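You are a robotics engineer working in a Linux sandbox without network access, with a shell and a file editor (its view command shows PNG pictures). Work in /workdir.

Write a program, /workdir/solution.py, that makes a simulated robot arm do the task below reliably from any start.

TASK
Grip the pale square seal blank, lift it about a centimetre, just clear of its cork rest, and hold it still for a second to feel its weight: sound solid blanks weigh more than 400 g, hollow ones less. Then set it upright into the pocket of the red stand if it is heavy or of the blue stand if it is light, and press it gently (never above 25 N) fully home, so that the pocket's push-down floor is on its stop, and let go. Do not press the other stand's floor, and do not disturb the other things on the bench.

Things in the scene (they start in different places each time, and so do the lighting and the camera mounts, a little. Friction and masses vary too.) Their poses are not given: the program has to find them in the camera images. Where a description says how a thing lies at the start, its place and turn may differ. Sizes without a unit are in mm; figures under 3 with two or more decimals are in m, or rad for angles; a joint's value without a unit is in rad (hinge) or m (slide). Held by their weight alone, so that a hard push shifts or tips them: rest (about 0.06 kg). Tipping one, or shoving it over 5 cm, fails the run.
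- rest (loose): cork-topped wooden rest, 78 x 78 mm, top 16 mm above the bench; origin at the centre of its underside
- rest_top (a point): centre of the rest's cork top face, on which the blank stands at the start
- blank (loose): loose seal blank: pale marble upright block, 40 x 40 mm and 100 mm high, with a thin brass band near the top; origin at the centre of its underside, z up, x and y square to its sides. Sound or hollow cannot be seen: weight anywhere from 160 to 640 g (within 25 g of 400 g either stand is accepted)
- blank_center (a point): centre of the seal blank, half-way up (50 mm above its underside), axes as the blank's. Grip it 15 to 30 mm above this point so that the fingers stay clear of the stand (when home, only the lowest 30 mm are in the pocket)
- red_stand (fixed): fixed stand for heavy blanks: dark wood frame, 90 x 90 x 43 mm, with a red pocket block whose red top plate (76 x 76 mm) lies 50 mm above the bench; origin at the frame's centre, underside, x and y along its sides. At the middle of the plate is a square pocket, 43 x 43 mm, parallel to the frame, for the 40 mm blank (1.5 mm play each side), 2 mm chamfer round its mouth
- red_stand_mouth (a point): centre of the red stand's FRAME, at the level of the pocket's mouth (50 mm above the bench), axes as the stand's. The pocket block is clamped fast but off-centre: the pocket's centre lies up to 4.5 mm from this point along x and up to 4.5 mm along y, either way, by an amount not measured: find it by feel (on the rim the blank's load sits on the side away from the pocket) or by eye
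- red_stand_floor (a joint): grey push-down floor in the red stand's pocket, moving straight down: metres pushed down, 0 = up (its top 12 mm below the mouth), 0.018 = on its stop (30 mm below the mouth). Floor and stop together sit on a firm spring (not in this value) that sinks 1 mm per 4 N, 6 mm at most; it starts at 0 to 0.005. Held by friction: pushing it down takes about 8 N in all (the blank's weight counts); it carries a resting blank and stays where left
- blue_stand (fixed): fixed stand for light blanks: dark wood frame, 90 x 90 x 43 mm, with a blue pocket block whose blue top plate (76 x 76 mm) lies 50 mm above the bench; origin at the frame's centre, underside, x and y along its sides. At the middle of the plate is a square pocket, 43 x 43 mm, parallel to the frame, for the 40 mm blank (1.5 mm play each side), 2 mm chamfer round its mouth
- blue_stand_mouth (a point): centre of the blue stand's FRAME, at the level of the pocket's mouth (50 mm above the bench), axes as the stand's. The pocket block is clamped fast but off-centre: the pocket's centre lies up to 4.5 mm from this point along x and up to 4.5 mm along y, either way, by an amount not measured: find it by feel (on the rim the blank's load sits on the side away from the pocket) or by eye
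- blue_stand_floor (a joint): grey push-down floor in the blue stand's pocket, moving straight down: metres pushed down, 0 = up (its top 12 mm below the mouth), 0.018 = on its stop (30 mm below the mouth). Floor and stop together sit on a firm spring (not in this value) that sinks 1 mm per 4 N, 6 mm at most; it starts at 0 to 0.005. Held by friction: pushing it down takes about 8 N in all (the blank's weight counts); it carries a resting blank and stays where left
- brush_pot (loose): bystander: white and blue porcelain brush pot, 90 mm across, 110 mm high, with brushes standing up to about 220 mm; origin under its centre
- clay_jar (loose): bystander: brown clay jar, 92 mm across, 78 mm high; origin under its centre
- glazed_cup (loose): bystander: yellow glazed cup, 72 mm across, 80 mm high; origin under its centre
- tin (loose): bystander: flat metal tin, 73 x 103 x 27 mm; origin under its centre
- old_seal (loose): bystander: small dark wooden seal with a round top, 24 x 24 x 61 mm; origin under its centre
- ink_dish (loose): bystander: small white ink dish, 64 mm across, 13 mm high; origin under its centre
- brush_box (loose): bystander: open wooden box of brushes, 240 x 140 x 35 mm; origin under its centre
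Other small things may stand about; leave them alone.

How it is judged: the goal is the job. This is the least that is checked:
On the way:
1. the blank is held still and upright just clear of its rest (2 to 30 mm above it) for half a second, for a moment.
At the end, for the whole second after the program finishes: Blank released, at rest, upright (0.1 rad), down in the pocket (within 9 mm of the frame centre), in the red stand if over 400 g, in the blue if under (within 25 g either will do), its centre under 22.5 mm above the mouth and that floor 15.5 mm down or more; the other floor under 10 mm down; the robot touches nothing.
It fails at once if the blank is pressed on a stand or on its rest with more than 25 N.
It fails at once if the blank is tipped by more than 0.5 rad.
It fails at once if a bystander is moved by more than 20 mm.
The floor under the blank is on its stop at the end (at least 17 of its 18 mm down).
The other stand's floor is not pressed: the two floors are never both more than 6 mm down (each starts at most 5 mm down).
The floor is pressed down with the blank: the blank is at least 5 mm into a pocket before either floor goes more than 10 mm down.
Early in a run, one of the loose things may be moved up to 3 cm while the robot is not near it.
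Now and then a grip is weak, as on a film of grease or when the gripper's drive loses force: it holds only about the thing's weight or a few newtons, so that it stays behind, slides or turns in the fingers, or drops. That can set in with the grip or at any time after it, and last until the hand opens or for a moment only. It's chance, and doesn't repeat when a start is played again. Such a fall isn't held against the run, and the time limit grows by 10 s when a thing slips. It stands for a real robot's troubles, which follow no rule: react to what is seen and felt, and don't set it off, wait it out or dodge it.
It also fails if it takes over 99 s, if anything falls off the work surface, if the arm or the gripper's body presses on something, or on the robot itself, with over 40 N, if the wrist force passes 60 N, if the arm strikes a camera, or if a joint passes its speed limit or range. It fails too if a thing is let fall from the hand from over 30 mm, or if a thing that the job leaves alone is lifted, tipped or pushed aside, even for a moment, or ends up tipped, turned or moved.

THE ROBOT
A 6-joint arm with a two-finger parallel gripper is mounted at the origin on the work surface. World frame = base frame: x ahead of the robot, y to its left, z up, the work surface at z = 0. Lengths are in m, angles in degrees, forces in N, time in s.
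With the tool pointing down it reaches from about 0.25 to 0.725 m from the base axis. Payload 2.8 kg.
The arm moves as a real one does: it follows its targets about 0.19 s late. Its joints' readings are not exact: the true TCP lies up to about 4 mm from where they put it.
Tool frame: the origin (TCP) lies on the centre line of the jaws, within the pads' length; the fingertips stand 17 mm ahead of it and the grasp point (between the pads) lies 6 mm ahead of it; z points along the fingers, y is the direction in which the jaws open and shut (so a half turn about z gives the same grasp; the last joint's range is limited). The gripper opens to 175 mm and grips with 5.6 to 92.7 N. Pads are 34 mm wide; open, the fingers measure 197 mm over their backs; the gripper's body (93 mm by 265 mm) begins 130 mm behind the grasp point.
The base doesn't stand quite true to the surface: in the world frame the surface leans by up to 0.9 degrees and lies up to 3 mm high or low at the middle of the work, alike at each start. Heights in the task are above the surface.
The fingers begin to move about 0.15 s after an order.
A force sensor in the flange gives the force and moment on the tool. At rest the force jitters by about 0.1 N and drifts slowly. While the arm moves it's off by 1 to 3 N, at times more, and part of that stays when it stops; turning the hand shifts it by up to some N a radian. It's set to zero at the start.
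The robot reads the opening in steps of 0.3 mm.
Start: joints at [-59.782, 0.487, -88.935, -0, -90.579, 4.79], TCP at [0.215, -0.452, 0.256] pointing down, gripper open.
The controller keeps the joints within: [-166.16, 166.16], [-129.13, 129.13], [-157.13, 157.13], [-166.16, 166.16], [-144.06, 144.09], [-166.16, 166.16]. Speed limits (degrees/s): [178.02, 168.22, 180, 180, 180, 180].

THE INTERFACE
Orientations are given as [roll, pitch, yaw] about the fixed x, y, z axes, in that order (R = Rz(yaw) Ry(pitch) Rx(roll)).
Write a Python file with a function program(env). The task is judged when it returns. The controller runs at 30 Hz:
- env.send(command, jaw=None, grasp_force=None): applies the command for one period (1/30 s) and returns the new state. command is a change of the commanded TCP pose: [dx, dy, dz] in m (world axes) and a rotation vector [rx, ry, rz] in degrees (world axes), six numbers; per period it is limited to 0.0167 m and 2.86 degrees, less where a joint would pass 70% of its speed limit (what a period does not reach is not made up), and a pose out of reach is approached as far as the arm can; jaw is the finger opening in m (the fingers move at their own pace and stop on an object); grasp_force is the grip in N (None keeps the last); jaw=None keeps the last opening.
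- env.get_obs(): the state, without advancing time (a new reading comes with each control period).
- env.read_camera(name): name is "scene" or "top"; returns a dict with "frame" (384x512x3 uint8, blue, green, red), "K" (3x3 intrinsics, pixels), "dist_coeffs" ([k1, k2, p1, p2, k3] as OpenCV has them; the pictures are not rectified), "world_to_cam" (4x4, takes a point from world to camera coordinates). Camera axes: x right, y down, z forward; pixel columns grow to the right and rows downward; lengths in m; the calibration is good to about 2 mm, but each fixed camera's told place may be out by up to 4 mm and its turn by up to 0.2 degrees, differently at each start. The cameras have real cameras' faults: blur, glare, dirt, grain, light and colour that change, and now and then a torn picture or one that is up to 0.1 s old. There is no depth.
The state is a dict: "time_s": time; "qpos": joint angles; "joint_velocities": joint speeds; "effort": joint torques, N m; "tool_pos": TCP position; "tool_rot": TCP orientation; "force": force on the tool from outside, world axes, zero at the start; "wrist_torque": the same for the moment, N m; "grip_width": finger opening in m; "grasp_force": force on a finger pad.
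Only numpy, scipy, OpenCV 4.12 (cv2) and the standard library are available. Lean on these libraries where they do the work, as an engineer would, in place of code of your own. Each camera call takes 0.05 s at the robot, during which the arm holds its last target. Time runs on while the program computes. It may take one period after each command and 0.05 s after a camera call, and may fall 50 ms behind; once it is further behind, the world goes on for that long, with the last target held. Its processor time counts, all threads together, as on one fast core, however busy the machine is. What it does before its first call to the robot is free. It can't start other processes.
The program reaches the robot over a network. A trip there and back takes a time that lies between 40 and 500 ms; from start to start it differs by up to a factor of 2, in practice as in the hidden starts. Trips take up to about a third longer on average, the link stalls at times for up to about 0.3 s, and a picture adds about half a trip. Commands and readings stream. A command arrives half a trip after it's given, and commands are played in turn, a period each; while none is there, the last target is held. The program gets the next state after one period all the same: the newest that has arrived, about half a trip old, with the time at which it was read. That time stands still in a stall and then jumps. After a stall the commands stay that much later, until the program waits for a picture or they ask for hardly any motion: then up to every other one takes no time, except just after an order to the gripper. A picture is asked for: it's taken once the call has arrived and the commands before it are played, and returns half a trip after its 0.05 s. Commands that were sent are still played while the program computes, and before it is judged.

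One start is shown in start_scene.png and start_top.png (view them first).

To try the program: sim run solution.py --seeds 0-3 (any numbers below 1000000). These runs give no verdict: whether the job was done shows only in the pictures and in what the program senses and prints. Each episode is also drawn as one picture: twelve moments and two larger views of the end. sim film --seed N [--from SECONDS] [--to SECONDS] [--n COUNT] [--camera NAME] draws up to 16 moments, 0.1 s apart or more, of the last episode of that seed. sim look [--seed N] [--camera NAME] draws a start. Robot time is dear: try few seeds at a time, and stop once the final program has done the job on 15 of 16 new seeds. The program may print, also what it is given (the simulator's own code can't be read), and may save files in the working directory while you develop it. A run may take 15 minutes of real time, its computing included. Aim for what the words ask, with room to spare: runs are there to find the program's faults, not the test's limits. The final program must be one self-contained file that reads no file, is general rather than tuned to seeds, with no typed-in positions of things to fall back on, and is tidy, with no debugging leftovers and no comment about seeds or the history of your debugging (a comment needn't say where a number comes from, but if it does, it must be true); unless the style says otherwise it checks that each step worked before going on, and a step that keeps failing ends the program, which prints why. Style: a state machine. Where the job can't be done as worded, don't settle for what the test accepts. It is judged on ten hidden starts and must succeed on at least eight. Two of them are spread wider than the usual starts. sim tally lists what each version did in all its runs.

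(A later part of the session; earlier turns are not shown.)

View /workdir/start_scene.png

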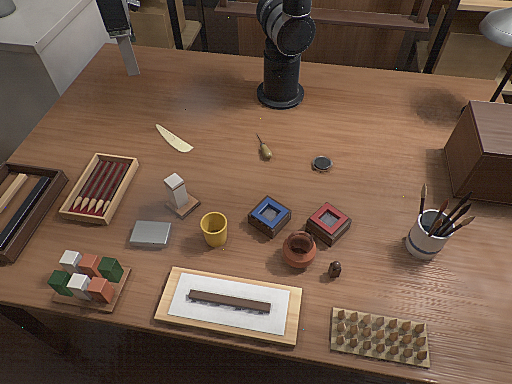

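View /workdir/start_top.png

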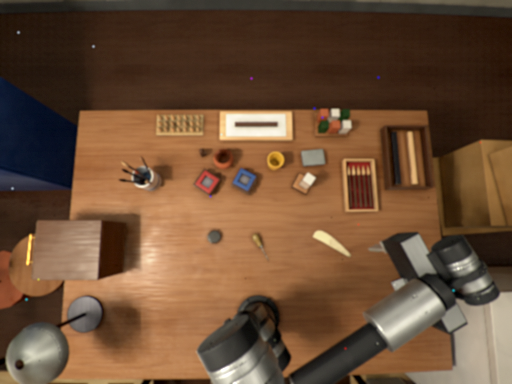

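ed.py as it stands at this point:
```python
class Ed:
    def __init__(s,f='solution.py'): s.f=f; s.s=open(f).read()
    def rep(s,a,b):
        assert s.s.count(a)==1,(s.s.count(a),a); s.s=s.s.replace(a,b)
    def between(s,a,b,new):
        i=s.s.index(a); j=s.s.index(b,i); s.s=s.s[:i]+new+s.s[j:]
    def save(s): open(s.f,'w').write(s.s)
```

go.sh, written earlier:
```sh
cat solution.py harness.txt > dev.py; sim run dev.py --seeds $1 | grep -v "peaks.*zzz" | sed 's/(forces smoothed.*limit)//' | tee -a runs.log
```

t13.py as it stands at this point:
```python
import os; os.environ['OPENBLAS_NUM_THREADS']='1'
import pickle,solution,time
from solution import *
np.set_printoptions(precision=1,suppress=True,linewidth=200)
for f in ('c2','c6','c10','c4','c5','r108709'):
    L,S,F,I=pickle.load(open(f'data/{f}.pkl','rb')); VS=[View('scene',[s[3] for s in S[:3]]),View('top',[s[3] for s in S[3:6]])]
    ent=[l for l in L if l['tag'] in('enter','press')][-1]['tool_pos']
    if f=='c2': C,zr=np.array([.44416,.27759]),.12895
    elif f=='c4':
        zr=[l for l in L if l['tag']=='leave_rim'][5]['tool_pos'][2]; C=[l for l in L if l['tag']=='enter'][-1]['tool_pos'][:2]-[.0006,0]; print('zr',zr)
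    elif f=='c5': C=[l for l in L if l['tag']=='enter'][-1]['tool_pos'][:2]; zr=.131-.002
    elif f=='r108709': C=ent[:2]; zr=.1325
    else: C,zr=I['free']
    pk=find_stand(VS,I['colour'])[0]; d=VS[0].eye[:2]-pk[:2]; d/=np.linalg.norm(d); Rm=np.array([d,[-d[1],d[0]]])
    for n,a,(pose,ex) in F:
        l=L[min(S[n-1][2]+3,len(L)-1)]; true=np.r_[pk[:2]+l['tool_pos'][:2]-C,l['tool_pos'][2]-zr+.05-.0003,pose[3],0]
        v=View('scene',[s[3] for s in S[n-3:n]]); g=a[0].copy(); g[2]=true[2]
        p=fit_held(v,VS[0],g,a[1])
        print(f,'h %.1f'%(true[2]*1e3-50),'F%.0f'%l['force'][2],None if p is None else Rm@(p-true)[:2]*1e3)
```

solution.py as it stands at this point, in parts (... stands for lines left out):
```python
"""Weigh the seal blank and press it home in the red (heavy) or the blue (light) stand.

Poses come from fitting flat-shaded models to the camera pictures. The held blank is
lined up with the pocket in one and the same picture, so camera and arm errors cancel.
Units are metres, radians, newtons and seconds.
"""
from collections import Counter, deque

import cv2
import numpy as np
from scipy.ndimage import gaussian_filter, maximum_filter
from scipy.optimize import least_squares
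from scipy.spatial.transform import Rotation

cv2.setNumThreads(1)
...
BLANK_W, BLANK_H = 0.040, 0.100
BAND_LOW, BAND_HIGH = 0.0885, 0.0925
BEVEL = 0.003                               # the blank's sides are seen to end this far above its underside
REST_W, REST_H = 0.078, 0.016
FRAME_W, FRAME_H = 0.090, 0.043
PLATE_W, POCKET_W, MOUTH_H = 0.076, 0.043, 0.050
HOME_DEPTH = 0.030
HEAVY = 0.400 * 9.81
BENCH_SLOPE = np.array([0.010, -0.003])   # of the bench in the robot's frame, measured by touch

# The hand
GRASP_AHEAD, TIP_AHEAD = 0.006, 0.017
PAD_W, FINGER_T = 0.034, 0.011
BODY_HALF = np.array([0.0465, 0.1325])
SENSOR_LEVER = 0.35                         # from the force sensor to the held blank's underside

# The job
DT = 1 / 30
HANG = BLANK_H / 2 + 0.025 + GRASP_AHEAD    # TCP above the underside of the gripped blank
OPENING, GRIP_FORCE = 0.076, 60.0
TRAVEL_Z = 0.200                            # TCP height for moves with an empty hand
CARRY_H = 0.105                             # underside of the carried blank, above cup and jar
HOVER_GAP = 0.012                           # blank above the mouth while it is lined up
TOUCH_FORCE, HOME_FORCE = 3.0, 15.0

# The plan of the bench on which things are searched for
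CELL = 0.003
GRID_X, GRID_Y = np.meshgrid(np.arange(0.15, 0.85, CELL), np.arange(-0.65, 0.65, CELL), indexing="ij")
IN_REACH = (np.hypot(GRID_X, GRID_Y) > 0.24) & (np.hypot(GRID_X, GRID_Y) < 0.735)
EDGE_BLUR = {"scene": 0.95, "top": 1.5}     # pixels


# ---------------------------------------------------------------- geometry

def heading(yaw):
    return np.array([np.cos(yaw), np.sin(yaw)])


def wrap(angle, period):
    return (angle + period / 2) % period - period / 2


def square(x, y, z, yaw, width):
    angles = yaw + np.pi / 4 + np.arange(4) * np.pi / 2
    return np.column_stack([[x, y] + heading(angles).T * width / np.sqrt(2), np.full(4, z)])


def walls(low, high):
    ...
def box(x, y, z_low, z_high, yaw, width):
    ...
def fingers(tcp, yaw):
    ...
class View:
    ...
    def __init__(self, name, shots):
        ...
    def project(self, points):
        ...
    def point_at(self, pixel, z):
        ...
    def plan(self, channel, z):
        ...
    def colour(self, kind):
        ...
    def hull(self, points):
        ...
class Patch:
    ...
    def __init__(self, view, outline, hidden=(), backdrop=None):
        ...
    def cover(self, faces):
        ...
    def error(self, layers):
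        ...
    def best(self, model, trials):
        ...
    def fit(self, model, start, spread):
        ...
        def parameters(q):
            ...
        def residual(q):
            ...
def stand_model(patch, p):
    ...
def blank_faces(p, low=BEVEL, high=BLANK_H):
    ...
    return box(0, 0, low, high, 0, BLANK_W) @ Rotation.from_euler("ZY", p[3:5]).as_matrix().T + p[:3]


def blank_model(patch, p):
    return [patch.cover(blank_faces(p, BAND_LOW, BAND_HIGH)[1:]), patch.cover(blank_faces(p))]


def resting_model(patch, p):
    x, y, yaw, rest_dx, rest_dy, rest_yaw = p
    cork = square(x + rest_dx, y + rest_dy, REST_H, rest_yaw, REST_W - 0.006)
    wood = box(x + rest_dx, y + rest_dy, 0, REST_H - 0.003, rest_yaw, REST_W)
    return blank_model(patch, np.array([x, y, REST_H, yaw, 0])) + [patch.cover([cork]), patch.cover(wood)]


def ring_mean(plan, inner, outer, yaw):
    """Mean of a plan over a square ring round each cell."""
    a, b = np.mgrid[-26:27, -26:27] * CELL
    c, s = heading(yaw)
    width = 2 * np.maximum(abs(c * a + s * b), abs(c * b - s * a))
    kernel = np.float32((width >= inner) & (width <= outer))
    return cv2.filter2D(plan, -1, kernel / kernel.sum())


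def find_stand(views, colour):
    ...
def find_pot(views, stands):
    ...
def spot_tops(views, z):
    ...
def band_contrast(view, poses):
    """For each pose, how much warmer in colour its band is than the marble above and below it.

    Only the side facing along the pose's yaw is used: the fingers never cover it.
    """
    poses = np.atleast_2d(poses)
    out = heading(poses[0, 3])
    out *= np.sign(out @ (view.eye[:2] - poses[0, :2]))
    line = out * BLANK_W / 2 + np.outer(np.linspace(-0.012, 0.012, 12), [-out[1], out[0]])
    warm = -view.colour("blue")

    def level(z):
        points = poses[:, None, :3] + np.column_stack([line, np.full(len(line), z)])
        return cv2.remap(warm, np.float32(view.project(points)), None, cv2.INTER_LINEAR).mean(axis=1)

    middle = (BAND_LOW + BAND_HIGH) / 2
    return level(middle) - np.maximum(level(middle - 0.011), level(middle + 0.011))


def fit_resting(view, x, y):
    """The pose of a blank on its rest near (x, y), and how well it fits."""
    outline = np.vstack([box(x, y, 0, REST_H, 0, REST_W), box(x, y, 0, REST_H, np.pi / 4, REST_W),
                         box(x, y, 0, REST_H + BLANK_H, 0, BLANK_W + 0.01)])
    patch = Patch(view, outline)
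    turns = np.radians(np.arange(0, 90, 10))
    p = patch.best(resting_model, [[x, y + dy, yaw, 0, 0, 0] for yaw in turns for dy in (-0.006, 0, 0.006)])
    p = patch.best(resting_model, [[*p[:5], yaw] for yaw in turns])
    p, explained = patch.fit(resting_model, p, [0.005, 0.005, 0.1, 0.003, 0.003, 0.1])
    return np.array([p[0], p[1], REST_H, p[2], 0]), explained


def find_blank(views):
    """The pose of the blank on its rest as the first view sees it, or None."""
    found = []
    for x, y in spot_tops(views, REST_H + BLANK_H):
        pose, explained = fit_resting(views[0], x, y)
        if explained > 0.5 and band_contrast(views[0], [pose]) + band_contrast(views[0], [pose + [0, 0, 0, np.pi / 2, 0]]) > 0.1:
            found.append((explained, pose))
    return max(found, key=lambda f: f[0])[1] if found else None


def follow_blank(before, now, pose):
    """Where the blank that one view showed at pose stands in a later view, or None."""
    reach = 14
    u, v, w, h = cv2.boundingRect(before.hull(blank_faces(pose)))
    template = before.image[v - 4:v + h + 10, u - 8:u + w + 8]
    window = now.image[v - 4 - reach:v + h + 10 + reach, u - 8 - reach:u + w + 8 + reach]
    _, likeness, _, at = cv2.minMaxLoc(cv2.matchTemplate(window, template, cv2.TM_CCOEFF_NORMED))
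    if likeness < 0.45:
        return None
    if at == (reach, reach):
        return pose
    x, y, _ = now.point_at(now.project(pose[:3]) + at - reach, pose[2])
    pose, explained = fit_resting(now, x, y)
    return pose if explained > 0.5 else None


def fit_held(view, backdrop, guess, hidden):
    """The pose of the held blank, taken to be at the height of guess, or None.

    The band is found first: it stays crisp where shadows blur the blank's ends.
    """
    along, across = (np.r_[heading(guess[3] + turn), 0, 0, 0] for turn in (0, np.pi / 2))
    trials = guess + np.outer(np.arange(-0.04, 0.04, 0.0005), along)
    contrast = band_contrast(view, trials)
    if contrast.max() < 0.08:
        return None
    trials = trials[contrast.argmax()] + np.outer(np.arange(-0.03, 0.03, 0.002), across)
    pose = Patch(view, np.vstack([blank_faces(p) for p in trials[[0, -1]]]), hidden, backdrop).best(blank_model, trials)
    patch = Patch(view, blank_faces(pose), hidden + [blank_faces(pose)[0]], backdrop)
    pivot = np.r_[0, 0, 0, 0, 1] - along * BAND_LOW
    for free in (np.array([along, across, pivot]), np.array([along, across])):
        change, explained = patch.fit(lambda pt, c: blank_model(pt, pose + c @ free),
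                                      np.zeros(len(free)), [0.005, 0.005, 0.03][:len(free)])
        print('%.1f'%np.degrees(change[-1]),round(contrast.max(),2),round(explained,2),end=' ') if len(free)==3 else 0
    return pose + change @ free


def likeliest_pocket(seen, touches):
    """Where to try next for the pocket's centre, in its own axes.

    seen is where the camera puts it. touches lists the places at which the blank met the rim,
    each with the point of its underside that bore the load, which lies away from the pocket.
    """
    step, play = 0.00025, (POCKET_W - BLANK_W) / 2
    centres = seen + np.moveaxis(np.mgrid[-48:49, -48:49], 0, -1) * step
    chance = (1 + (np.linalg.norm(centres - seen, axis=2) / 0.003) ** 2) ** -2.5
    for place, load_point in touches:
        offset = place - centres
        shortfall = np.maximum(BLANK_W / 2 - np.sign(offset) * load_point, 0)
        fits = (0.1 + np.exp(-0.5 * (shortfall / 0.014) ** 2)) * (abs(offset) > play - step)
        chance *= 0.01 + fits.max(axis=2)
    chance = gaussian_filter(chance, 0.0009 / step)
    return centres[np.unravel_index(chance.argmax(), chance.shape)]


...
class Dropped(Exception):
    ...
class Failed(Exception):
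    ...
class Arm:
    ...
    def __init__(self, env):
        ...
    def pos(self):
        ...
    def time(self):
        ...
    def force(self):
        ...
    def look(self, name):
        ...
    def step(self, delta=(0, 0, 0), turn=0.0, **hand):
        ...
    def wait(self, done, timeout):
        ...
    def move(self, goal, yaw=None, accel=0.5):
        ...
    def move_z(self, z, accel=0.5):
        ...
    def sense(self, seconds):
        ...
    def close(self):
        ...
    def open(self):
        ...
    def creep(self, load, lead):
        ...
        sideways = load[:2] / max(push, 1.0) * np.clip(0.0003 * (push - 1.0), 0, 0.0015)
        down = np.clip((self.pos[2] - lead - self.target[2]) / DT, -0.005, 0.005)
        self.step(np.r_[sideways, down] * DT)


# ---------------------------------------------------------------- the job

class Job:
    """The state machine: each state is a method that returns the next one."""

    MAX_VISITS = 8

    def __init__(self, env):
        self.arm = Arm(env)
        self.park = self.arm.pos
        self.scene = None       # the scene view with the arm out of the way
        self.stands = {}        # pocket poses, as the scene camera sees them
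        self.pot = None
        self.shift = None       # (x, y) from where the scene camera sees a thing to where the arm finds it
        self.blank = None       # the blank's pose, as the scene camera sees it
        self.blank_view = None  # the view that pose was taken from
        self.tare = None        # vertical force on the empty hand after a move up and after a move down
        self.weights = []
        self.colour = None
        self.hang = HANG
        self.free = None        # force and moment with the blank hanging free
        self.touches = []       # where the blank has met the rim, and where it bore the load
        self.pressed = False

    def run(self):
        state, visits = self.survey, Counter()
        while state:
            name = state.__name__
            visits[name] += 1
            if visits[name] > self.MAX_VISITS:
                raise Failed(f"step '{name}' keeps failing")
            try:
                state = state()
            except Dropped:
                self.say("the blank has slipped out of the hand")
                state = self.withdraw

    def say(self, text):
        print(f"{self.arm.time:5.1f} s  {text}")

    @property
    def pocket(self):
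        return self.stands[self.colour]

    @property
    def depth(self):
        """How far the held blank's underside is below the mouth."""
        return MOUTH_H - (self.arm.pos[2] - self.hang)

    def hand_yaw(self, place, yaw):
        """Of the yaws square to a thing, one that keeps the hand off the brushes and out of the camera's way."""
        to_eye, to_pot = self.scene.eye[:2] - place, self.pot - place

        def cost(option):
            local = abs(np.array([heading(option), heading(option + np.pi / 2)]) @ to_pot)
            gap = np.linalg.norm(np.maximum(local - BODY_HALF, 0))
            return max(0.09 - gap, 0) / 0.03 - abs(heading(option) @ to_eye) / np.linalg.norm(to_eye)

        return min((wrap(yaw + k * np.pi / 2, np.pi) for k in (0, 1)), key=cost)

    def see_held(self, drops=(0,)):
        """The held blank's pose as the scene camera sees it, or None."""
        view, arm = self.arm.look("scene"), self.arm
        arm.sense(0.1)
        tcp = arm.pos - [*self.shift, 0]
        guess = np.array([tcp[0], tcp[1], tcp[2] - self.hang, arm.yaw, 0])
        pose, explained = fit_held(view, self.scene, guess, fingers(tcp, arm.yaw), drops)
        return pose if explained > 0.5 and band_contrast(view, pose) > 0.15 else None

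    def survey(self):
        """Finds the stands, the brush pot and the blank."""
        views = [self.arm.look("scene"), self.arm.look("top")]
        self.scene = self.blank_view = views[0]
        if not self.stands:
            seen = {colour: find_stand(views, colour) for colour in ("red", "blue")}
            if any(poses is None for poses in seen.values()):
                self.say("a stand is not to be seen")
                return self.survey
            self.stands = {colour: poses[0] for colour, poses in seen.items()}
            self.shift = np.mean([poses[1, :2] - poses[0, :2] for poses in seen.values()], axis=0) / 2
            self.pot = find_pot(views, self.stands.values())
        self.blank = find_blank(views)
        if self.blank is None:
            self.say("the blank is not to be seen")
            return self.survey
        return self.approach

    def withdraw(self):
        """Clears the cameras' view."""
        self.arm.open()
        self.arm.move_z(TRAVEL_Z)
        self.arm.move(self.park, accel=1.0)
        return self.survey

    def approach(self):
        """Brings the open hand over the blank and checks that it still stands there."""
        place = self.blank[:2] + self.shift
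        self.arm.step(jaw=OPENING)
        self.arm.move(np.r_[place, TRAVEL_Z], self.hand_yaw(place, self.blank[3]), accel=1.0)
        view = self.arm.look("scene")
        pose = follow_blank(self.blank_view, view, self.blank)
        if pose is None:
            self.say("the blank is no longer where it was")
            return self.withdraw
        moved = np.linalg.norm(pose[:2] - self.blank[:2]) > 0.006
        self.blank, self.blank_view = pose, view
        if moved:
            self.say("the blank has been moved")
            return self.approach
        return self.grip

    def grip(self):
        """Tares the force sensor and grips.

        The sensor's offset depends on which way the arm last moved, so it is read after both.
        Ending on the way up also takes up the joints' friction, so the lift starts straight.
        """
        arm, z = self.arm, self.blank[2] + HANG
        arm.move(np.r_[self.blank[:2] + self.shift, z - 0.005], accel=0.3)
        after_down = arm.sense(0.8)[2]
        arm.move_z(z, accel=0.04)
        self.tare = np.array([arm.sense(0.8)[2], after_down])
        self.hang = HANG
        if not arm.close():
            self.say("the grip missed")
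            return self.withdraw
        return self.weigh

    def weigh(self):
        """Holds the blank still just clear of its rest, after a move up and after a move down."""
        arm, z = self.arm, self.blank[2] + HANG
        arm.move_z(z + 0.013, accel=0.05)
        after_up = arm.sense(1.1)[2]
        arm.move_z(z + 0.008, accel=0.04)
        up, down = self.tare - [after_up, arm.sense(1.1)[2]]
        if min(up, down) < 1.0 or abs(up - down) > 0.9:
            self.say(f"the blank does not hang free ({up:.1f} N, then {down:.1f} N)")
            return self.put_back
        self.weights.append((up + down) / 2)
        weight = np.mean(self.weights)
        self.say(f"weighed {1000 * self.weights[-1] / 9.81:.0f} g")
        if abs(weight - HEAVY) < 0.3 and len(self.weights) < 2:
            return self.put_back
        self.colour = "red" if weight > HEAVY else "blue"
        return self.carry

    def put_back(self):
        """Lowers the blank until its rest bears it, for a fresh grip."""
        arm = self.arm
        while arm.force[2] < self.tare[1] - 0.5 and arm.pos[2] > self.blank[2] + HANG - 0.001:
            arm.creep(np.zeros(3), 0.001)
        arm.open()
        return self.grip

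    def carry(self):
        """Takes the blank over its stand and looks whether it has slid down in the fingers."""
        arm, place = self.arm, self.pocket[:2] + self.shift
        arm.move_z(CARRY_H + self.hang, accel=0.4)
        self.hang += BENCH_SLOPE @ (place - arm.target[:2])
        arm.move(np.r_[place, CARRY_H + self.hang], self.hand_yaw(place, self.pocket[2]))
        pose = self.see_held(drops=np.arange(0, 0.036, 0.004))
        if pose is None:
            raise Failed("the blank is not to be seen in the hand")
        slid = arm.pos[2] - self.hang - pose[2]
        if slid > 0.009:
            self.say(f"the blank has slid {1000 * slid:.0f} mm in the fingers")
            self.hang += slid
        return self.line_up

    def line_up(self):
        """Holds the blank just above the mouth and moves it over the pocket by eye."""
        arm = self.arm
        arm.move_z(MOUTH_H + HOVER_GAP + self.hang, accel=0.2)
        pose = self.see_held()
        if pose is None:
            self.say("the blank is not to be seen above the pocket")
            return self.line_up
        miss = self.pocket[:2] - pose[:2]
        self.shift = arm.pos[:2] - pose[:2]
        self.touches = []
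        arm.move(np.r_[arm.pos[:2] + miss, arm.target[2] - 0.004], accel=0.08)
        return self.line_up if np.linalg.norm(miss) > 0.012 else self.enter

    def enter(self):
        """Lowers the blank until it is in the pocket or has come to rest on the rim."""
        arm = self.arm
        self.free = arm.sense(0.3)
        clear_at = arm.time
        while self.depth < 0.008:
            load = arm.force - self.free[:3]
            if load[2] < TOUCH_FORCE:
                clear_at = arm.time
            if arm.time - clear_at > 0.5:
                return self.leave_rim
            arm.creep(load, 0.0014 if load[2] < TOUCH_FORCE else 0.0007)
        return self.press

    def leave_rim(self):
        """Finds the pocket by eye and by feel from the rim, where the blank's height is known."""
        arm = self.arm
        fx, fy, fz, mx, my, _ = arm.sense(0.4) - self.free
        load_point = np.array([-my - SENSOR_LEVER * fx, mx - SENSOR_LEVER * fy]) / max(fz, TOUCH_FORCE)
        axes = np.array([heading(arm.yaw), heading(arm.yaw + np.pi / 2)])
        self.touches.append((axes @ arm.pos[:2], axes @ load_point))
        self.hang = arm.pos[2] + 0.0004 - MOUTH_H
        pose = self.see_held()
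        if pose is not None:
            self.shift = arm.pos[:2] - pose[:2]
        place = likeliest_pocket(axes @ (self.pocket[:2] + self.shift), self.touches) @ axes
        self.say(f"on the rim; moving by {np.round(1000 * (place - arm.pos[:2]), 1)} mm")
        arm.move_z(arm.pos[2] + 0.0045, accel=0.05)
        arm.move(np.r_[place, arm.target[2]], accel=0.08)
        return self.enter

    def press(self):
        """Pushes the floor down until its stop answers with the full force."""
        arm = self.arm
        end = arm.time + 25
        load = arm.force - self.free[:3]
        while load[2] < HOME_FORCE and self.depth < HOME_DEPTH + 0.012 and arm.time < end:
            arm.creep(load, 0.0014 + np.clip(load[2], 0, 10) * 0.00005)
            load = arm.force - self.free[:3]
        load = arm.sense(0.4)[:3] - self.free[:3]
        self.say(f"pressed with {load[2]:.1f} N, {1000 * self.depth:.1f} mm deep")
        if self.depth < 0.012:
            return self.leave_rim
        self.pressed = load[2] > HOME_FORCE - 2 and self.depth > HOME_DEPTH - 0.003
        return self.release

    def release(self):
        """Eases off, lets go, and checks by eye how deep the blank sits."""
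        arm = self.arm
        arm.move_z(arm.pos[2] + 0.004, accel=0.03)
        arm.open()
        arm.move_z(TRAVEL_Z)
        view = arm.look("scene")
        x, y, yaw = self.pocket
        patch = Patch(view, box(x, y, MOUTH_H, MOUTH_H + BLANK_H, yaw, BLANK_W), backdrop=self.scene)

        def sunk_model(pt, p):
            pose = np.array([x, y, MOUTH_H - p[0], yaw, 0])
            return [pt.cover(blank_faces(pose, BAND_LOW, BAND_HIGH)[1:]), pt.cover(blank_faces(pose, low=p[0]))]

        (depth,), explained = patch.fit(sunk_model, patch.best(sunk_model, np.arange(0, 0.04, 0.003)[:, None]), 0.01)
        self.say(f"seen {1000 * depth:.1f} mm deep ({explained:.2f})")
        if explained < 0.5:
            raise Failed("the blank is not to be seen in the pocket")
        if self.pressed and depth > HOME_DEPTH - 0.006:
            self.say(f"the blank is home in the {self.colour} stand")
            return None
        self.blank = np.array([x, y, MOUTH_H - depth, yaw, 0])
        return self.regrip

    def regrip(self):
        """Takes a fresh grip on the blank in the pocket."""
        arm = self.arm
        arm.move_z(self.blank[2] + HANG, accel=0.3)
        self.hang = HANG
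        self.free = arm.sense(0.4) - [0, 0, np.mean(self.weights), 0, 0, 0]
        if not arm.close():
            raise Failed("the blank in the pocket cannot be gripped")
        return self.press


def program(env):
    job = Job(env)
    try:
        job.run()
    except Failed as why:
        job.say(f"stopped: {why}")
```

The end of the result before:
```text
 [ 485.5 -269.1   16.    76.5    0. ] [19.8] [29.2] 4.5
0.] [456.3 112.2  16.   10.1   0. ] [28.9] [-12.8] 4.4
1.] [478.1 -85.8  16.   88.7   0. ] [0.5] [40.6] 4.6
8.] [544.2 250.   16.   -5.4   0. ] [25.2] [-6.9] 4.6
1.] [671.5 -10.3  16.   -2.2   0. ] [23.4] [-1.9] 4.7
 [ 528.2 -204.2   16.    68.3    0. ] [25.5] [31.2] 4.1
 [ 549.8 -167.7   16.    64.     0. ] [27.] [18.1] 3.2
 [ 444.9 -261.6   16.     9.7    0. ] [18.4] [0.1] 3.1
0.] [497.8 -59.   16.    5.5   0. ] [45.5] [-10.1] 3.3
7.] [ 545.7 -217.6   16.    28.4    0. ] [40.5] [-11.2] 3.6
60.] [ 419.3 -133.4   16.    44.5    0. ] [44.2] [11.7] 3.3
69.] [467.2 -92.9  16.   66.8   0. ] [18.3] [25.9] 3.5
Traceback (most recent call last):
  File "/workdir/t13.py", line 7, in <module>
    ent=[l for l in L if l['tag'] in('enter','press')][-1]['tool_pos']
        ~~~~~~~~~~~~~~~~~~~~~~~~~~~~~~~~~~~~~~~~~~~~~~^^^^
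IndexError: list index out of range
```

```bash
cd /workdir; python3 - <<'E'
from ed import Ed
e=Ed()
e.rep("        if explained > 0.5 and band_contrast(views[0], [pose]) + band_contrast(views[0], [pose + [0, 0, 0, np.pi / 2, 0]]) > 0.1:",
"        band = max(band_contrast(views[0], pose + [0, 0, 0, turn, 0])[0] for turn in (0, np.pi / 2))\n        if explained > 0.5 and band > 0.08:")
e.save()
E
sed -i "s/in('enter','press')/in('enter','press','_enter')/" t13.py; python3 t13.py
```

```text
-0.2 0.54 0.98 c2 h 57.0 F-5 [ 0.6 -1.1]
-0.8 0.51 0.93 c2 h 14.0 F-5 [ 0.2 -0.5]
0.1 0.52 0.92 c2 h 13.7 F-6 [ 0.2 -0.7]
1.3 0.52 0.95 c2 h -0.3 F9 [-1.3 -0.5]
-0.3 0.29 0.9 c6 h 54.1 F-5 [-0.3  0.4]
0.2 0.2 0.9 c6 h 11.1 F-4 [-1.4 -0. ]
0.3 0.17 0.9 c6 h 5.1 F-5 [-1.   0.1]
0.2 0.26 0.92 c6 h 12.6 F-6 [-1.  -0.3]
-0.2 0.22 0.93 c6 h 20.1 F-5 [-0.3 -0.4]
1.9 0.19 0.79 c6 h -0.3 F6 [-3.  -0.2]
0.6 0.15 0.83 c6 h 5.0 F-5 [-1.4 -0.1]
-1.0 0.44 0.98 c10 h 49.2 F-6 [ 0.8 -1. ]
0.2 0.47 0.76 c10 h 6.1 F-6 [ 0.  -1.7]
1.1 0.47 0.87 c10 h -0.4 F6 [-0.9 -1.4]
1.4 0.46 0.72 c10 h -0.3 F6 [-0.7 -0.9]
-0.1 0.47 0.81 c10 h 6.4 F-6 [ 0.2 -1.5]
-0.4 0.47 0.79 c10 h 13.8 F-6 [ 0.2 -1.3]
-0.8 0.5 0.85 c10 h 21.3 F-6 [ 0.5 -1.5]
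1.7 0.45 0.81 c10 h -0.3 F6 [-1.7 -1. ]
0.7 0.46 0.81 c10 h 5.0 F-7 [-0.8 -0.9]
zr 0.12876584934546825
-0.2 0.42 0.97 c4 h 60.0 F-2 [ 1.  -0.7]
-0.7 0.44 0.93 c4 h 17.0 F-2 [ 0.3 -0.2]
-7.7 0.44 0.84 c4 h -0.3 F7 [ 0.3 -0.3]
0.2 0.51 0.89 c4 h -0.3 F8 [0.1 0.4]
-0.3 0.61 0.93 c5 h 55.0 F-2 [-0.5  0.3]
-1.2 0.54 0.8 c5 h 12.0 F-2 [-0.4  0.3]
-0.4 0.29 0.97 r108709 h 53.5 F-3 [ 0.6 -0.7]
-0.3 0.25 0.95 r108709 h 10.5 F-3 [ 0.3 -0.7]
```

```bash
cd /workdir; python3 - <<'E'
from ed import Ed
e=Ed()
e.between("BENCH_SLOPE","\n\n# The hand","BENCH_PLANE = np.array([0.014, -0.003, -0.009])     # its height as the arm finds it: a x + b y + c")
e.rep("HOVER_GAP = 0.012                           # blank above the mouth while it is lined up\n","")
e.rep('''def square(x, y, z, yaw, width):''','''def bench_z(place):
    return BENCH_PLANE @ [place[0], place[1], 1]


def square(x, y, z, yaw, width):''')
e.between("def resting_model","def ring_mean",'''def standing_model(patch, p, base):
    x, y, yaw, rest_dx, rest_dy, rest_yaw = p
    layers = blank_model(patch, np.array([x, y, base, yaw, 0]))
    if base == REST_H:
        layers.append(patch.cover([square(x + rest_dx, y + rest_dy, REST_H, rest_yaw, REST_W - 0.006)]))
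        layers.append(patch.cover(box(x + rest_dx, y + rest_dy, 0, REST_H - 0.003, rest_yaw, REST_W)))
    return layers


''')
e.between("def fit_resting","def follow_blank",'''def fit_standing(view, x, y, base):
    """The pose of a blank standing near (x, y) at height base, or None."""
    outline = np.vstack([box(x, y, 0, base, 0, REST_W), box(x, y, 0, base, np.pi / 4, REST_W),
                         box(x, y, 0, base + BLANK_H, 0, BLANK_W + 0.01)])
    patch, model = Patch(view, outline), partial(standing_model, base=base)
    turns = np.radians(np.arange(0, 90, 10))
    p = patch.best(model, [[x, y + dy, yaw, 0, 0, 0] for yaw in turns for dy in (-0.006, 0, 0.006)])
    p = patch.best(model, [[*p[:5], yaw] for yaw in turns])
    p, explained = patch.fit(model, p, [0.005, 0.005, 0.1, 0.003, 0.003, 0.1])
    pose = np.array([p[0], p[1], base, p[2], 0])
    band = max(band_contrast(view, pose + [0, 0, 0, turn, 0])[0] for turn in (0, np.pi / 2))
    return pose if explained > 0.5 and band > BAND_SEEN else None


def find_blank(views, base):
    """The pose of the blank standing at height base, as the first view sees it, or None."""
    poses = (fit_standing(views[0], x, y, base) for x, y in spot_tops(views, base + BLANK_H))
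    return next((pose for pose in poses if pose is not None), None)


''')
e.rep('''    pose, explained = fit_resting(now, x, y)
    return pose if explained > 0.5 else None
''','''    return fit_standing(now, x, y, pose[2])
''')
e.rep("from collections import Counter, deque\n","from collections import Counter, deque\nfrom functools import partial\n")
e.rep('''"top": 1.5}     # pixels\n''','''"top": 1.5}     # pixels\nBAND_SEEN = 0.08                            # least contrast that counts as the brass band\n''')
e.between("def fit_held","def likeliest_pocket",'''def fit_held(view, backdrop, guess, hidden, may_lean):
    """The pose of the held blank, taken to be at the height of guess, or None.

    The band is found first: it stays crisp where shadows blur the blank's ends.
    """
    along, across = (np.r_[heading(guess[3] + turn), 0, 0, 0] for turn in (0, np.pi / 2))
    trials = guess + np.outer(np.arange(-0.04, 0.04, 0.0005), along)
    contrast = band_contrast(view, trials)
    if contrast.max() < BAND_SEEN:
        return None
    trials = trials[contrast.argmax()] + np.outer(np.arange(-0.03, 0.03, 0.002), across)
    strip = Patch(view, np.vstack([blank_faces(p) for p in trials[[0, -1]]]), hidden, backdrop)
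    pose = strip.best(blank_model, trials)
    patch = Patch(view, blank_faces(pose), hidden + [blank_faces(pose)[0]], backdrop)

    def refine(start, ways, spread):
        change, _ = patch.fit(lambda pt, c: blank_model(pt, start + c @ ways), np.zeros(len(ways)), spread)
        return start + change @ ways

    if may_lean:
        swing = np.r_[0, 0, 0, 0, 1] - along * BAND_LOW
        start = patch.best(blank_model, pose + np.outer(np.arange(-0.2, 0.21, 0.04), swing))
        leaning = refine(start, np.array([along, across, swing]), [0.005, 0.005, 0.03])
        if abs(leaning[4]) > 0.035:
            return leaning
    return refine(pose, np.array([along, across]), [0.005, 0.005])


def depth_in_pocket(view, pocket):
    """How far below the mouth a blank standing in the pocket reaches, or None."""
    x, y, yaw = pocket
    depths = np.arange(0.006, 0.040, 0.0005)
    contrast = np.max([band_contrast(view, [[x, y, MOUTH_H - depth, yaw + turn, 0] for depth in depths])
                       for turn in (0, np.pi / 2)], axis=0)
    return depths[contrast.argmax()] if contrast.max() > BAND_SEEN else None


''')
e.rep('''    poses = np.atleast_2d(poses)
''','''    poses = np.atleast_2d(poses)
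    lean = Rotation.from_euler("ZY", poses[0, 3:]).apply([0, 0, 1])
''')
e.rep("points = poses[:, None, :3] + np.column_stack([line, np.full(len(line), z)])","points = poses[:, None, :3] + np.pad(line, ((0, 0), (0, 1))) + z * lean")
e.s=e.s[:e.s.index("class Job:")]+'''class Job:
    """The state machine: each state is a method that returns the next one."""

    MAX_VISITS = 8

    def __init__(self, env):
        self.arm = Arm(env)
        self.park = self.arm.pos
        self.scene = None       # the scene view with the arm out of the way
        self.stands = {}        # each pocket's (x, y, yaw), as the scene camera sees it
        self.pot = None
        self.rest = None        # where the blank was first gripped
        self.shift = None       # (x, y) from where the scene camera sees a thing to where the arm finds it
        self.blank = None       # the pose in which the blank stands, as the scene camera sees it
        self.blank_view = None  # the view which that pose was taken from
        self.tare = None        # vertical force on the empty hand after a move up and after a move down
        self.weights = []
        self.colour = None
        self.hang = HANG        # the TCP's z less the height of the held blank above the bench
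        self.lean = 0.0         # of the blank in the fingers
        self.gap = None         # safe height above the mouth for the blank to hover at
        self.free = None        # force and moment with the blank hanging free
        self.touches = []       # where the blank has met the rim, and where it bore the load
        self.pressed = False

    def run(self):
        state, visits = self.survey, Counter()
        while state:
            name = state.__name__
            visits[name] += 1
            if visits[name] > self.MAX_VISITS:
                raise Failed(f"step '{name}' keeps failing")
            try:
                state = state()
            except Dropped:
                self.say("the blank has slipped out of the hand")
                state = self.withdraw

    def say(self, text):
        print(f"{self.arm.time:5.1f} s  {text}")

    @property
    def pocket(self):
        return self.stands[self.colour]

    @property
    def grip_z(self):
        return bench_z(self.blank) + self.blank[2] + HANG

    @property
    def depth(self):
        """How far the held blank's underside is below the mouth."""
        return MOUTH_H - (self.arm.pos[2] - self.hang)

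    @property
    def sight(self):
        """How far, in x and y, a thing at the pocket seems to move for each metre that it sinks."""
        return (self.scene.eye[:2] - self.pocket[:2]) / (self.scene.eye[2] - MOUTH_H - BAND_LOW)

    def hand_yaw(self, place, yaw):
        """Of the yaws square to a thing, one that keeps the hand off the brushes and out of the camera's way."""
        to_eye, to_pot = self.scene.eye[:2] - place, self.pot - place

        def cost(option):
            local = abs(np.array([heading(option), heading(option + np.pi / 2)]) @ to_pot)
            gap = np.linalg.norm(np.maximum(local - BODY_HALF, 0))
            facing = abs(heading(option) @ to_eye) / np.linalg.norm(to_eye)
            return facing < 0.45, max(0.09 - gap, 0) / 0.03 - facing

        return min((wrap(yaw + k * np.pi / 2, np.pi) for k in (0, 1)), key=cost)

    def see_held(self, may_lean=False):
        """How far the held blank seems off its expected place, and how far it would have slid to seem so."""
        arm = self.arm
        for _ in range(3):
            view = arm.look("scene")
            arm.sense(0.0)
            x, y = arm.pos[:2] - self.shift
            guess = np.array([x, y, MOUTH_H - self.depth, arm.yaw, self.lean])
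            tcp = np.array([x, y, arm.pos[2] - bench_z(arm.pos)])
            pose = fit_held(view, self.scene, guess, fingers(tcp, arm.yaw), may_lean)
            if pose is not None:
                off = pose[:2] - guess[:2]
                band_off = off + heading(arm.yaw) * BAND_LOW * (pose[4] - self.lean)
                self.lean = pose[4]
                return off, band_off @ self.sight / (self.sight @ self.sight)
        raise Failed("the blank is not to be seen in the hand")

    def note_slide(self, slid):
        self.say(f"the blank has slid {1000 * slid:.0f} mm in the fingers")
        self.hang += slid

    def survey(self):
        """Finds the stands, the brush pot and the blank."""
        views = [self.arm.look("scene"), self.arm.look("top")]
        self.scene = self.blank_view = views[0]
        if not self.stands:
            seen = {colour: find_stand(views, colour) for colour in ("red", "blue")}
            if any(poses is None for poses in seen.values()):
                self.say("a stand is not to be seen")
                return self.survey
            self.stands = {colour: poses[0] for colour, poses in seen.items()}
            self.shift = np.mean([poses[1, :2] - poses[0, :2] for poses in seen.values()], axis=0) / 2
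            self.pot = find_pot(views, self.stands.values())
        if self.colour and depth_in_pocket(self.scene, self.pocket) is not None:
            return self.verify
        self.blank = find_blank(views, REST_H)
        if self.rest is not None and (self.blank is None or np.linalg.norm(self.blank[:2] - self.rest) > 0.045):
            self.blank = find_blank(views, 0.0)
        if self.blank is None:
            self.say("the blank is not to be seen standing upright")
            return self.survey
        return self.approach

    def withdraw(self):
        """Clears the cameras' view."""
        self.arm.open()
        self.arm.move_z(TRAVEL_Z)
        self.arm.move(self.park, accel=1.0)
        return self.survey

    def approach(self):
        """Brings the open hand over the blank and checks that it still stands there."""
        place = self.blank[:2] + self.shift
        self.arm.step(jaw=OPENING)
        self.arm.move(np.r_[place, TRAVEL_Z], self.hand_yaw(place, self.blank[3]), accel=1.0)
        view = self.arm.look("scene")
        pose = follow_blank(self.blank_view, view, self.blank)
        if pose is None:
            self.say("the blank is no longer where it was")
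            return self.withdraw
        moved = np.linalg.norm(pose[:2] - self.blank[:2]) > 0.003
        self.blank, self.blank_view = pose, view
        if moved:
            self.say("the blank has been moved")
            return self.approach
        return self.grip

    def grip(self):
        """Tares the force sensor and grips.

        The sensor's offset depends on which way the arm last moved, so it is read after both.
        Ending on the way up also takes up the joints' friction, so the lift starts straight.
        """
        arm = self.arm
        arm.move(np.r_[self.blank[:2] + self.shift, self.grip_z - 0.005], accel=0.3)
        after_down = arm.sense(0.8)[2]
        arm.move_z(self.grip_z, accel=0.04)
        self.tare = np.array([arm.sense(0.8)[2], after_down])
        if not arm.close():
            self.say("the grip missed")
            return self.withdraw
        if self.rest is None:
            self.rest = self.blank[:2]
        return self.weigh

    def weigh(self):
        """Holds the blank still just clear of its rest, after a move up and after a move down."""
        arm = self.arm
        arm.move_z(self.grip_z + 0.013, accel=0.05)
        after_up = arm.sense(1.1)[2]
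        arm.move_z(self.grip_z + 0.008, accel=0.04)
        up, down = self.tare - [after_up, arm.sense(1.1)[2]]
        if min(up, down) < 1.0 or abs(up - down) > 0.9 or arm.obs["grasp_force"] < 0.8 * GRIP_FORCE:
            self.say(f"the grip is not sound (load {up:.1f} N, then {down:.1f} N)")
            return self.put_back
        self.weights.append((up + down) / 2)
        weight = np.mean(self.weights)
        self.say(f"weighed {1000 * self.weights[-1] / 9.81:.0f} g")
        if abs(weight - HEAVY) < 0.25 and len(self.weights) < 2:
            return self.put_back
        self.colour = "red" if weight > HEAVY else "blue"
        return self.carry

    def put_back(self):
        """Lowers the blank until its rest bears it, for a fresh grip."""
        arm = self.arm
        end = arm.time + 8
        while arm.force[2] < self.tare[1] - 0.7 and arm.pos[2] > self.grip_z - 0.001 and arm.time < end:
            arm.creep(np.zeros(3), 0.0012)
        arm.open()
        return self.grip

    def carry(self):
        """Takes the blank over its stand."""
        arm, place = self.arm, self.pocket[:2] + self.shift
        arm.move_z(bench_z(self.blank) + CARRY_H + HANG, accel=0.4)
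        self.hang, self.lean = bench_z(place) + HANG, 0.0
        arm.move(np.r_[place, CARRY_H + self.hang], self.hand_yaw(place, self.pocket[2]))
        return self.inspect

    def inspect(self):
        """Looks how the blank sits in the fingers, well above the stand's shadows.

        A small slide cannot be told from an error of the camera, so it widens the hover gap.
        """
        off, slid = self.see_held(may_lean=True)
        if slid > 0.012:
            self.note_slide(slid)
            off, slid = off - slid * self.sight, 0.0
        self.shift = self.shift - off
        self.gap = 0.010 + max(slid, 0)
        return self.line_up

    def line_up(self):
        """Brings the blank just above the pocket and checks its place by eye."""
        arm = self.arm
        arm.move(np.r_[self.pocket[:2] + self.shift, MOUTH_H + self.gap + self.hang], accel=0.2)
        off, slid = self.see_held()
        if slid > 0.004:
            self.note_slide(slid)
        elif np.linalg.norm(off) > 0.004:
            self.say("the blank is not where it should be in the hand")
            arm.move_z(CARRY_H + self.hang, accel=0.2)
            return self.inspect
        else:
            self.shift = self.shift - off / 2
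            arm.move(np.r_[self.pocket[:2] + self.shift, arm.target[2]], accel=0.08)
        self.touches = []
        return self.enter

    def enter(self):
        """Lowers the blank until it is in the pocket or has come to rest on the rim."""
        arm = self.arm
        self.free = arm.sense(0.3)
        clear_at, end = arm.time, arm.time + 25
        while self.depth < 0.008:
            load = arm.force - self.free[:3]
            if load[2] < TOUCH_FORCE:
                clear_at = arm.time
            if arm.time - clear_at > 0.5:
                return self.leave_rim
            if arm.time > end:
                raise Failed("the blank does not go down")
            arm.creep(load, 0.0014 if load[2] < TOUCH_FORCE else 0.0007)
        return self.press

    def leave_rim(self):
        """Moves from the rim to where eye and feel together put the pocket."""
        arm = self.arm
        fx, fy, fz, mx, my, _ = arm.sense(0.4) - self.free
        _, slid = self.see_held()
        if abs(slid) > 0.005:
            self.note_slide(slid)
        if self.depth > 0.010:
            return self.release
        # The rim tells the blank's true height, which moves its place along the line of sight.
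        sunk = -self.depth + 0.0003
        self.hang += sunk
        self.shift = self.shift + sunk * self.sight
        load_point = np.array([-my - SENSOR_LEVER * fx, mx - SENSOR_LEVER * fy]) / max(fz, TOUCH_FORCE)
        axes = np.array([heading(arm.yaw), heading(arm.yaw + np.pi / 2)])
        self.touches.append((axes @ arm.pos[:2], axes @ load_point))
        place = likeliest_pocket(axes @ (self.pocket[:2] + self.shift), self.touches) @ axes
        self.say(f"on the rim; moving by {np.round(1000 * (place - arm.pos[:2]), 1)} mm")
        arm.move_z(arm.pos[2] + 0.0045, accel=0.05)
        arm.move(np.r_[place, arm.target[2]], accel=0.08)
        return self.enter

    def press(self):
        """Pushes the floor down until its stop answers with the full force."""
        arm = self.arm
        end = arm.time + 25
        load = arm.force - self.free[:3]
        while load[2] < HOME_FORCE and self.depth < HOME_DEPTH + 0.012 and arm.time < end:
            arm.creep(load, 0.0014 + np.clip(load[2], 0, 10) * 0.00005)
            load = arm.force - self.free[:3]
        load = arm.sense(0.4)[:3] - self.free[:3]
        self.say(f"pressed with {load[2]:.1f} N, {1000 * self.depth:.1f} mm deep")
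        if self.depth < 0.010:
            return self.leave_rim
        self.pressed = load[2] > HOME_FORCE - 2 and self.depth > HOME_DEPTH - 0.005
        return self.release

    def release(self):
        """Eases the spring off, lets go and lifts the hand clear."""
        arm = self.arm
        if arm.force[2] - self.free[2] > HOME_FORCE - 2:
            arm.move_z(arm.pos[2] + 0.004, accel=0.03)
        arm.open()
        arm.move_z(TRAVEL_Z)
        return self.verify

    def verify(self):
        """Checks by eye that the blank sits as deep as it felt."""
        depth = depth_in_pocket(self.arm.look("scene"), self.pocket)
        if depth is None:
            self.say("the blank is not to be seen in the pocket")
            return self.withdraw
        if self.pressed and depth > HOME_DEPTH - 0.005:
            self.say(f"the blank is home in the {self.colour} stand, seen {1000 * depth:.1f} mm deep")
            return None
        self.say(f"the blank is not pressed home, seen {1000 * depth:.1f} mm deep")
        self.blank = np.array([*self.pocket[:2], MOUTH_H - depth, self.pocket[2], 0])
        return self.regrip

    def regrip(self):
        """Takes a fresh grip on the blank in the pocket."""
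        arm, place = self.arm, self.pocket[:2] + self.shift
        arm.move(np.r_[place, TRAVEL_Z], self.hand_yaw(place, self.pocket[2]), accel=1.0)
        arm.move_z(self.grip_z, accel=0.3)
        self.hang, self.lean = bench_z(place) + HANG, 0.0
        self.free = arm.sense(0.4) - [0, 0, np.mean(self.weights), 0, 0, 0]
        if not arm.close():
            self.say("the grip missed")
            return self.withdraw
        return self.press


def program(env):
    job = Job(env)
    try:
        job.run()
    except Failed as why:
        job.say(f"stopped: {why}")
'''
e.save()
h=Ed('harness.txt')
h.between("    for fn in (","    try: _program",'''    def w(*a,_f=fit_held):
        r=_f(*a)
        if r is not None: F.append((len(S),a[2:],(r,0))); print('      held',np.round((r-a[2])*[1e3,1e3,1e3,57,57],1)[[0,1,4]])
        return r
    g['fit_held']=w
''')
h.rep("print('ID',ID,'pocket',np.round(j.stands.get(j.colour,0),3),'shift',j.shift)","print('ID',ID,'rest',np.round(j.rest if j.rest is not None else 0,3),'pocket',np.round(j.stands.get(j.colour,0),3),'shift',np.round(j.shift*1e3,1),'minpad',round(min([l['grasp_force'] for l in L if l['tag'] in('weigh','carry','inspect','line_up','enter','press')]+[99])),'maxload',j.free is not None and round(max(l['force'][2] for l in L if l['tag'] in('enter','leave_rim','press','release'))-j.free[2],1))")
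h.rep("if isinstance(f.f_locals.get('self'),Job)","if f.f_code.co_qualname.startswith('Job.') and isinstance(f.f_locals.get('self'),Job)")
h.save()
E
sh go.sh 0,1,2,4,7,8
```

```text
seed 0: ran (59.76 s, 1.45 s of it while the program computed)
  peaks : {'wrist_N': 12.42, 'joint_speed': 0.46}
  printed:
     21.0 s  weighed 470 g
          held [ 5.7 -3.4  0. ]
          held [-0.5  0.2  0. ]
     52.4 s  pressed with 16.4 N, 34.4 mm deep
     57.1 s  the blank is home in the red stand, seen 28.5 mm deep
    ID 097127 rest [ 0.485 -0.269] pocket [0.559 0.211 0.268] shift [-2.7  4.2] minpad 59 maxload 16.9
seed 1: ran (60.58 s, 1.24 s of it while the program computed)
  peaks : {'wrist_N': 10.8, 'joint_speed': 0.39}
  printed:
     19.2 s  weighed 644 g
          held [-3.1  4.7  0. ]
          held [-1.   0.1  0. ]
          held [-1.6 -0.4  0. ]
     34.8 s  on the rim; moving by [1.3 2.1] mm
     53.5 s  pressed with 16.6 N, 34.4 mm deep
     58.1 s  the blank is home in the red stand, seen 30.5 mm deep
    ID 064600 rest [0.456 0.112] pocket [ 0.616 -0.28   1.464] shift [ 1.  -1.8] minpad 60 maxload 17.6
seed 2: ran (52.45 s, 1.28 s of it while the program computed)
  peaks : {'wrist_N': 12.31, 'joint_speed': 0.36}
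  printed:
     18.1 s  weighed 539 g
          held [ 5.1 -2.4  0. ]
          held [-0.1  0.5  0. ]
     45.4 s  pressed with 17.3 N, 34.7 mm deep
     50.0 s  the blank is home in the red stand, seen 31.0 mm deep
    ID 117148 rest [ 0.478 -0.086] pocket [0.451 0.279 1.037] shift [-6.1 -0.7] minpad 60 maxload 17.9
seed 4: ran (57.06 s, 1.56 s of it while the program computed)
  peaks : {'wrist_N': 14.36, 'joint_speed': 0.29}
  printed:
     20.2 s  weighed 223 g
          held [ 3.4 -1.8  0. ]
          held [-0.4  0.7  0. ]
     49.5 s  pressed with 15.8 N, 34.4 mm deep
     54.3 s  the blank is home in the blue stand, seen 30.0 mm deep
    ID 069412 rest [ 0.671 -0.01 ] pocket [ 0.504 -0.156 -0.026] shift [-4.3  1.1] minpad 60 maxload 16.5
seed 7: ran (56.27 s, 1.58 s of it while the program computed)
  peaks : {'wrist_N': 14.82, 'joint_speed': 0.33}
  printed:
     19.2 s  weighed 179 g
          held [ 3.7 -4.1  0. ]
          held [-0.4 -0.1  0. ]
     49.0 s  pressed with 16.0 N, 34.5 mm deep
     53.7 s  the blank is home in the blue stand, seen 30.5 mm deep
    ID 102254 rest [ 0.445 -0.262] pocket [0.494 0.045 1.301] shift [-6.   2.4] minpad 60 maxload 16.5
seed 8: ran (52.56 s, 1.23 s of it while the program computed)
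  peaks : {'wrist_N': 14.28, 'joint_speed': 0.33}
  printed:
     18.5 s  weighed 331 g
          held [ 5.5 -3.1  0. ]
          held [-1.2 -0.3  0. ]
     45.7 s  pressed with 16.8 N, 34.4 mm deep
     50.3 s  the blank is home in the blue stand, seen 30.5 mm deep
    ID 106015 rest [ 0.498 -0.059] pocket [0.511 0.175 1.28 ] shift [-8.7  2.7] minpad 60 maxload 17.6
seed 0 drawn, picture: /workdir/pics/film_33_0.png
seed 1 drawn, picture: /workdir/pics/film_33_1.png
seed 2 drawn, picture: /workdir/pics/film_33_2.png
seed 4 drawn, picture: /workdir/pics/film_33_4.png
seed 7 drawn, picture: /workdir/pics/film_33_7.png
seed 8 drawn, picture: /workdir/pics/film_33_8.png
6 run
```

View /workdir/pics/film_33_1.png

```bash
cd /workdir; cat > w.py <<'E'
import pickle,glob,numpy as np,itertools
np.set_printoptions(precision=2,suppress=True,linewidth=200)
for f in sorted(glob.glob('data/[rc]*.pkl')):
    L=pickle.load(open(f,'rb'))[0]
    G=[(t,list(g)) for t,g in itertools.groupby(L,lambda l:l['tag'])]
    for (t,g),(t2,w) in zip(G,G[1:]):
        if t=='grip' and t2=='weigh':
            def hold(seg,z):
                s=[l for l in seg if abs(l['cmd'][2]-z)<2e-5 and abs(l['tool_pos'][2]-z)<.0005 and (seg is w or l['grip_width']>.07)][-22:]
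                return np.mean([np.r_[l['force'][2],l['effort'][1:3]] for l in s],0)
            z=g[-1]['cmd'][2]; td,tu,wu,wd=hold(g,z-.005),hold(g,z),hold(w,z+.013),hold(w,z+.008)
            p=w[0]['tool_pos']; q=np.radians(w[0]['qpos'][0]); r=p[0]*np.cos(q)+p[1]*np.sin(q)
            u,d=tu-wu,td-wd
            print(f[5:],'r %.2f'%r,'hyst %.2f'%(td[0]-tu[0]),'F',np.array([u[0],d[0],(u[0]+d[0])/2]),'J2',np.array([u[1],d[1],(u[1]+d[1])/2])/r,'ratio %.3f'%((u[0]+d[0])/((u[1]+d[1])/r)),'J3',np.array([u[2],d[2]]))
E
python3 w.py 2>/dev/null
```

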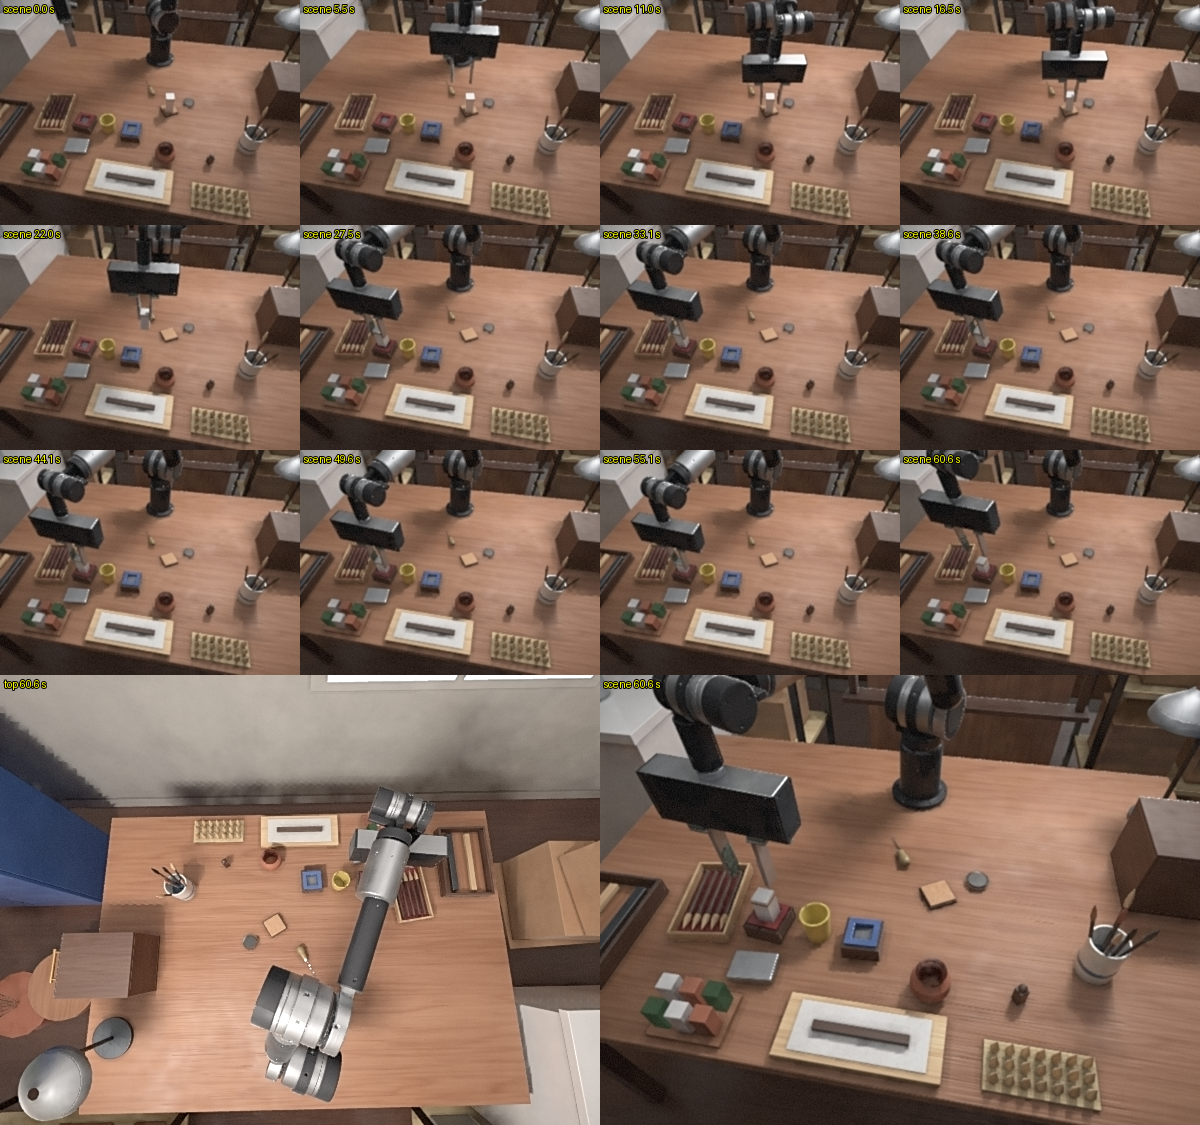

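```text
c10.pkl r 0.44 hyst 0.22 F [6.41 6.34 6.37] J2 [5.56 5.22 5.39] ratio 1.183 J3 [-3.14 -3.  ]
c2.pkl r 0.48 hyst 0.13 F [5.29 5.36 5.32] J2 [4.7  4.4  4.55] ratio 1.170 J3 [-2.68 -2.56]
c4.pkl r 0.67 hyst 0.26 F [2.16 2.1  2.13] J2 [2.03 1.9  1.96] ratio 1.084 J3 [-1.22 -1.13]
c5.pkl r 0.56 hyst 0.29 F [1.94 1.81 1.87] J2 [1.48 1.37 1.43] ratio 1.311 J3 [-1.09 -1.05]
c6.pkl r 0.57 hyst 0.43 F [5.13 5.33 5.23] J2 [4.84 4.57 4.7 ] ratio 1.112 J3 [-2.65 -2.55]
r064600.pkl r 0.46 hyst 0.50 F [6.34 6.3  6.32] J2 [5.62 5.25 5.43] ratio 1.163 J3 [-3.14 -3.01]
r069412.pkl r 0.67 hyst 0.20 F [2.31 2.09 2.2 ] J2 [2.02 1.9  1.96] ratio 1.121 J3 [-1.22 -1.16]
r076133.pkl r 0.57 hyst 0.43 F [5.13 5.33 5.23] J2 [4.84 4.57 4.7 ] ratio 1.112 J3 [-2.65 -2.55]
r096849.pkl r 0.44 hyst 0.22 F [6.41 6.34 6.37] J2 [5.56 5.22 5.39] ratio 1.183 J3 [-3.14 -3.  ]
r097127.pkl r 0.56 hyst 0.24 F [4.88 4.37 4.63] J2 [4.27 3.99 4.13] ratio 1.121 J3 [-2.41 -2.3 ]
r102254.pkl r 0.51 hyst 0.47 F [1.68 1.83 1.76] J2 [1.28 1.18 1.23] ratio 1.426 J3 [-1.07 -1.02]
r106015.pkl r 0.50 hyst 0.36 F [3.14 3.23 3.19] J2 [2.37 2.19 2.28] ratio 1.398 J3 [-1.59 -1.53]
r108709.pkl r 0.59 hyst 0.37 F [ 1.53 -2.2  -0.34] J2 [ 1.47 -2.87 -0.7 ] ratio 0.480 J3 [-1.12  1.43]
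r108709.pkl r 0.59 hyst 0.51 F [2.79 2.72 2.76] J2 [2.72 2.55 2.64] ratio 1.046 J3 [-1.64 -1.57]
r113335.pkl r 0.56 hyst 0.29 F [1.94 1.81 1.87] J2 [1.48 1.37 1.43] ratio 1.311 J3 [-1.09 -1.05]
r117148.pkl r 0.48 hyst 0.48 F [5.12 5.47 5.3 ] J2 [4.68 4.37 4.53] ratio 1.170 J3 [-2.67 -2.56]
```

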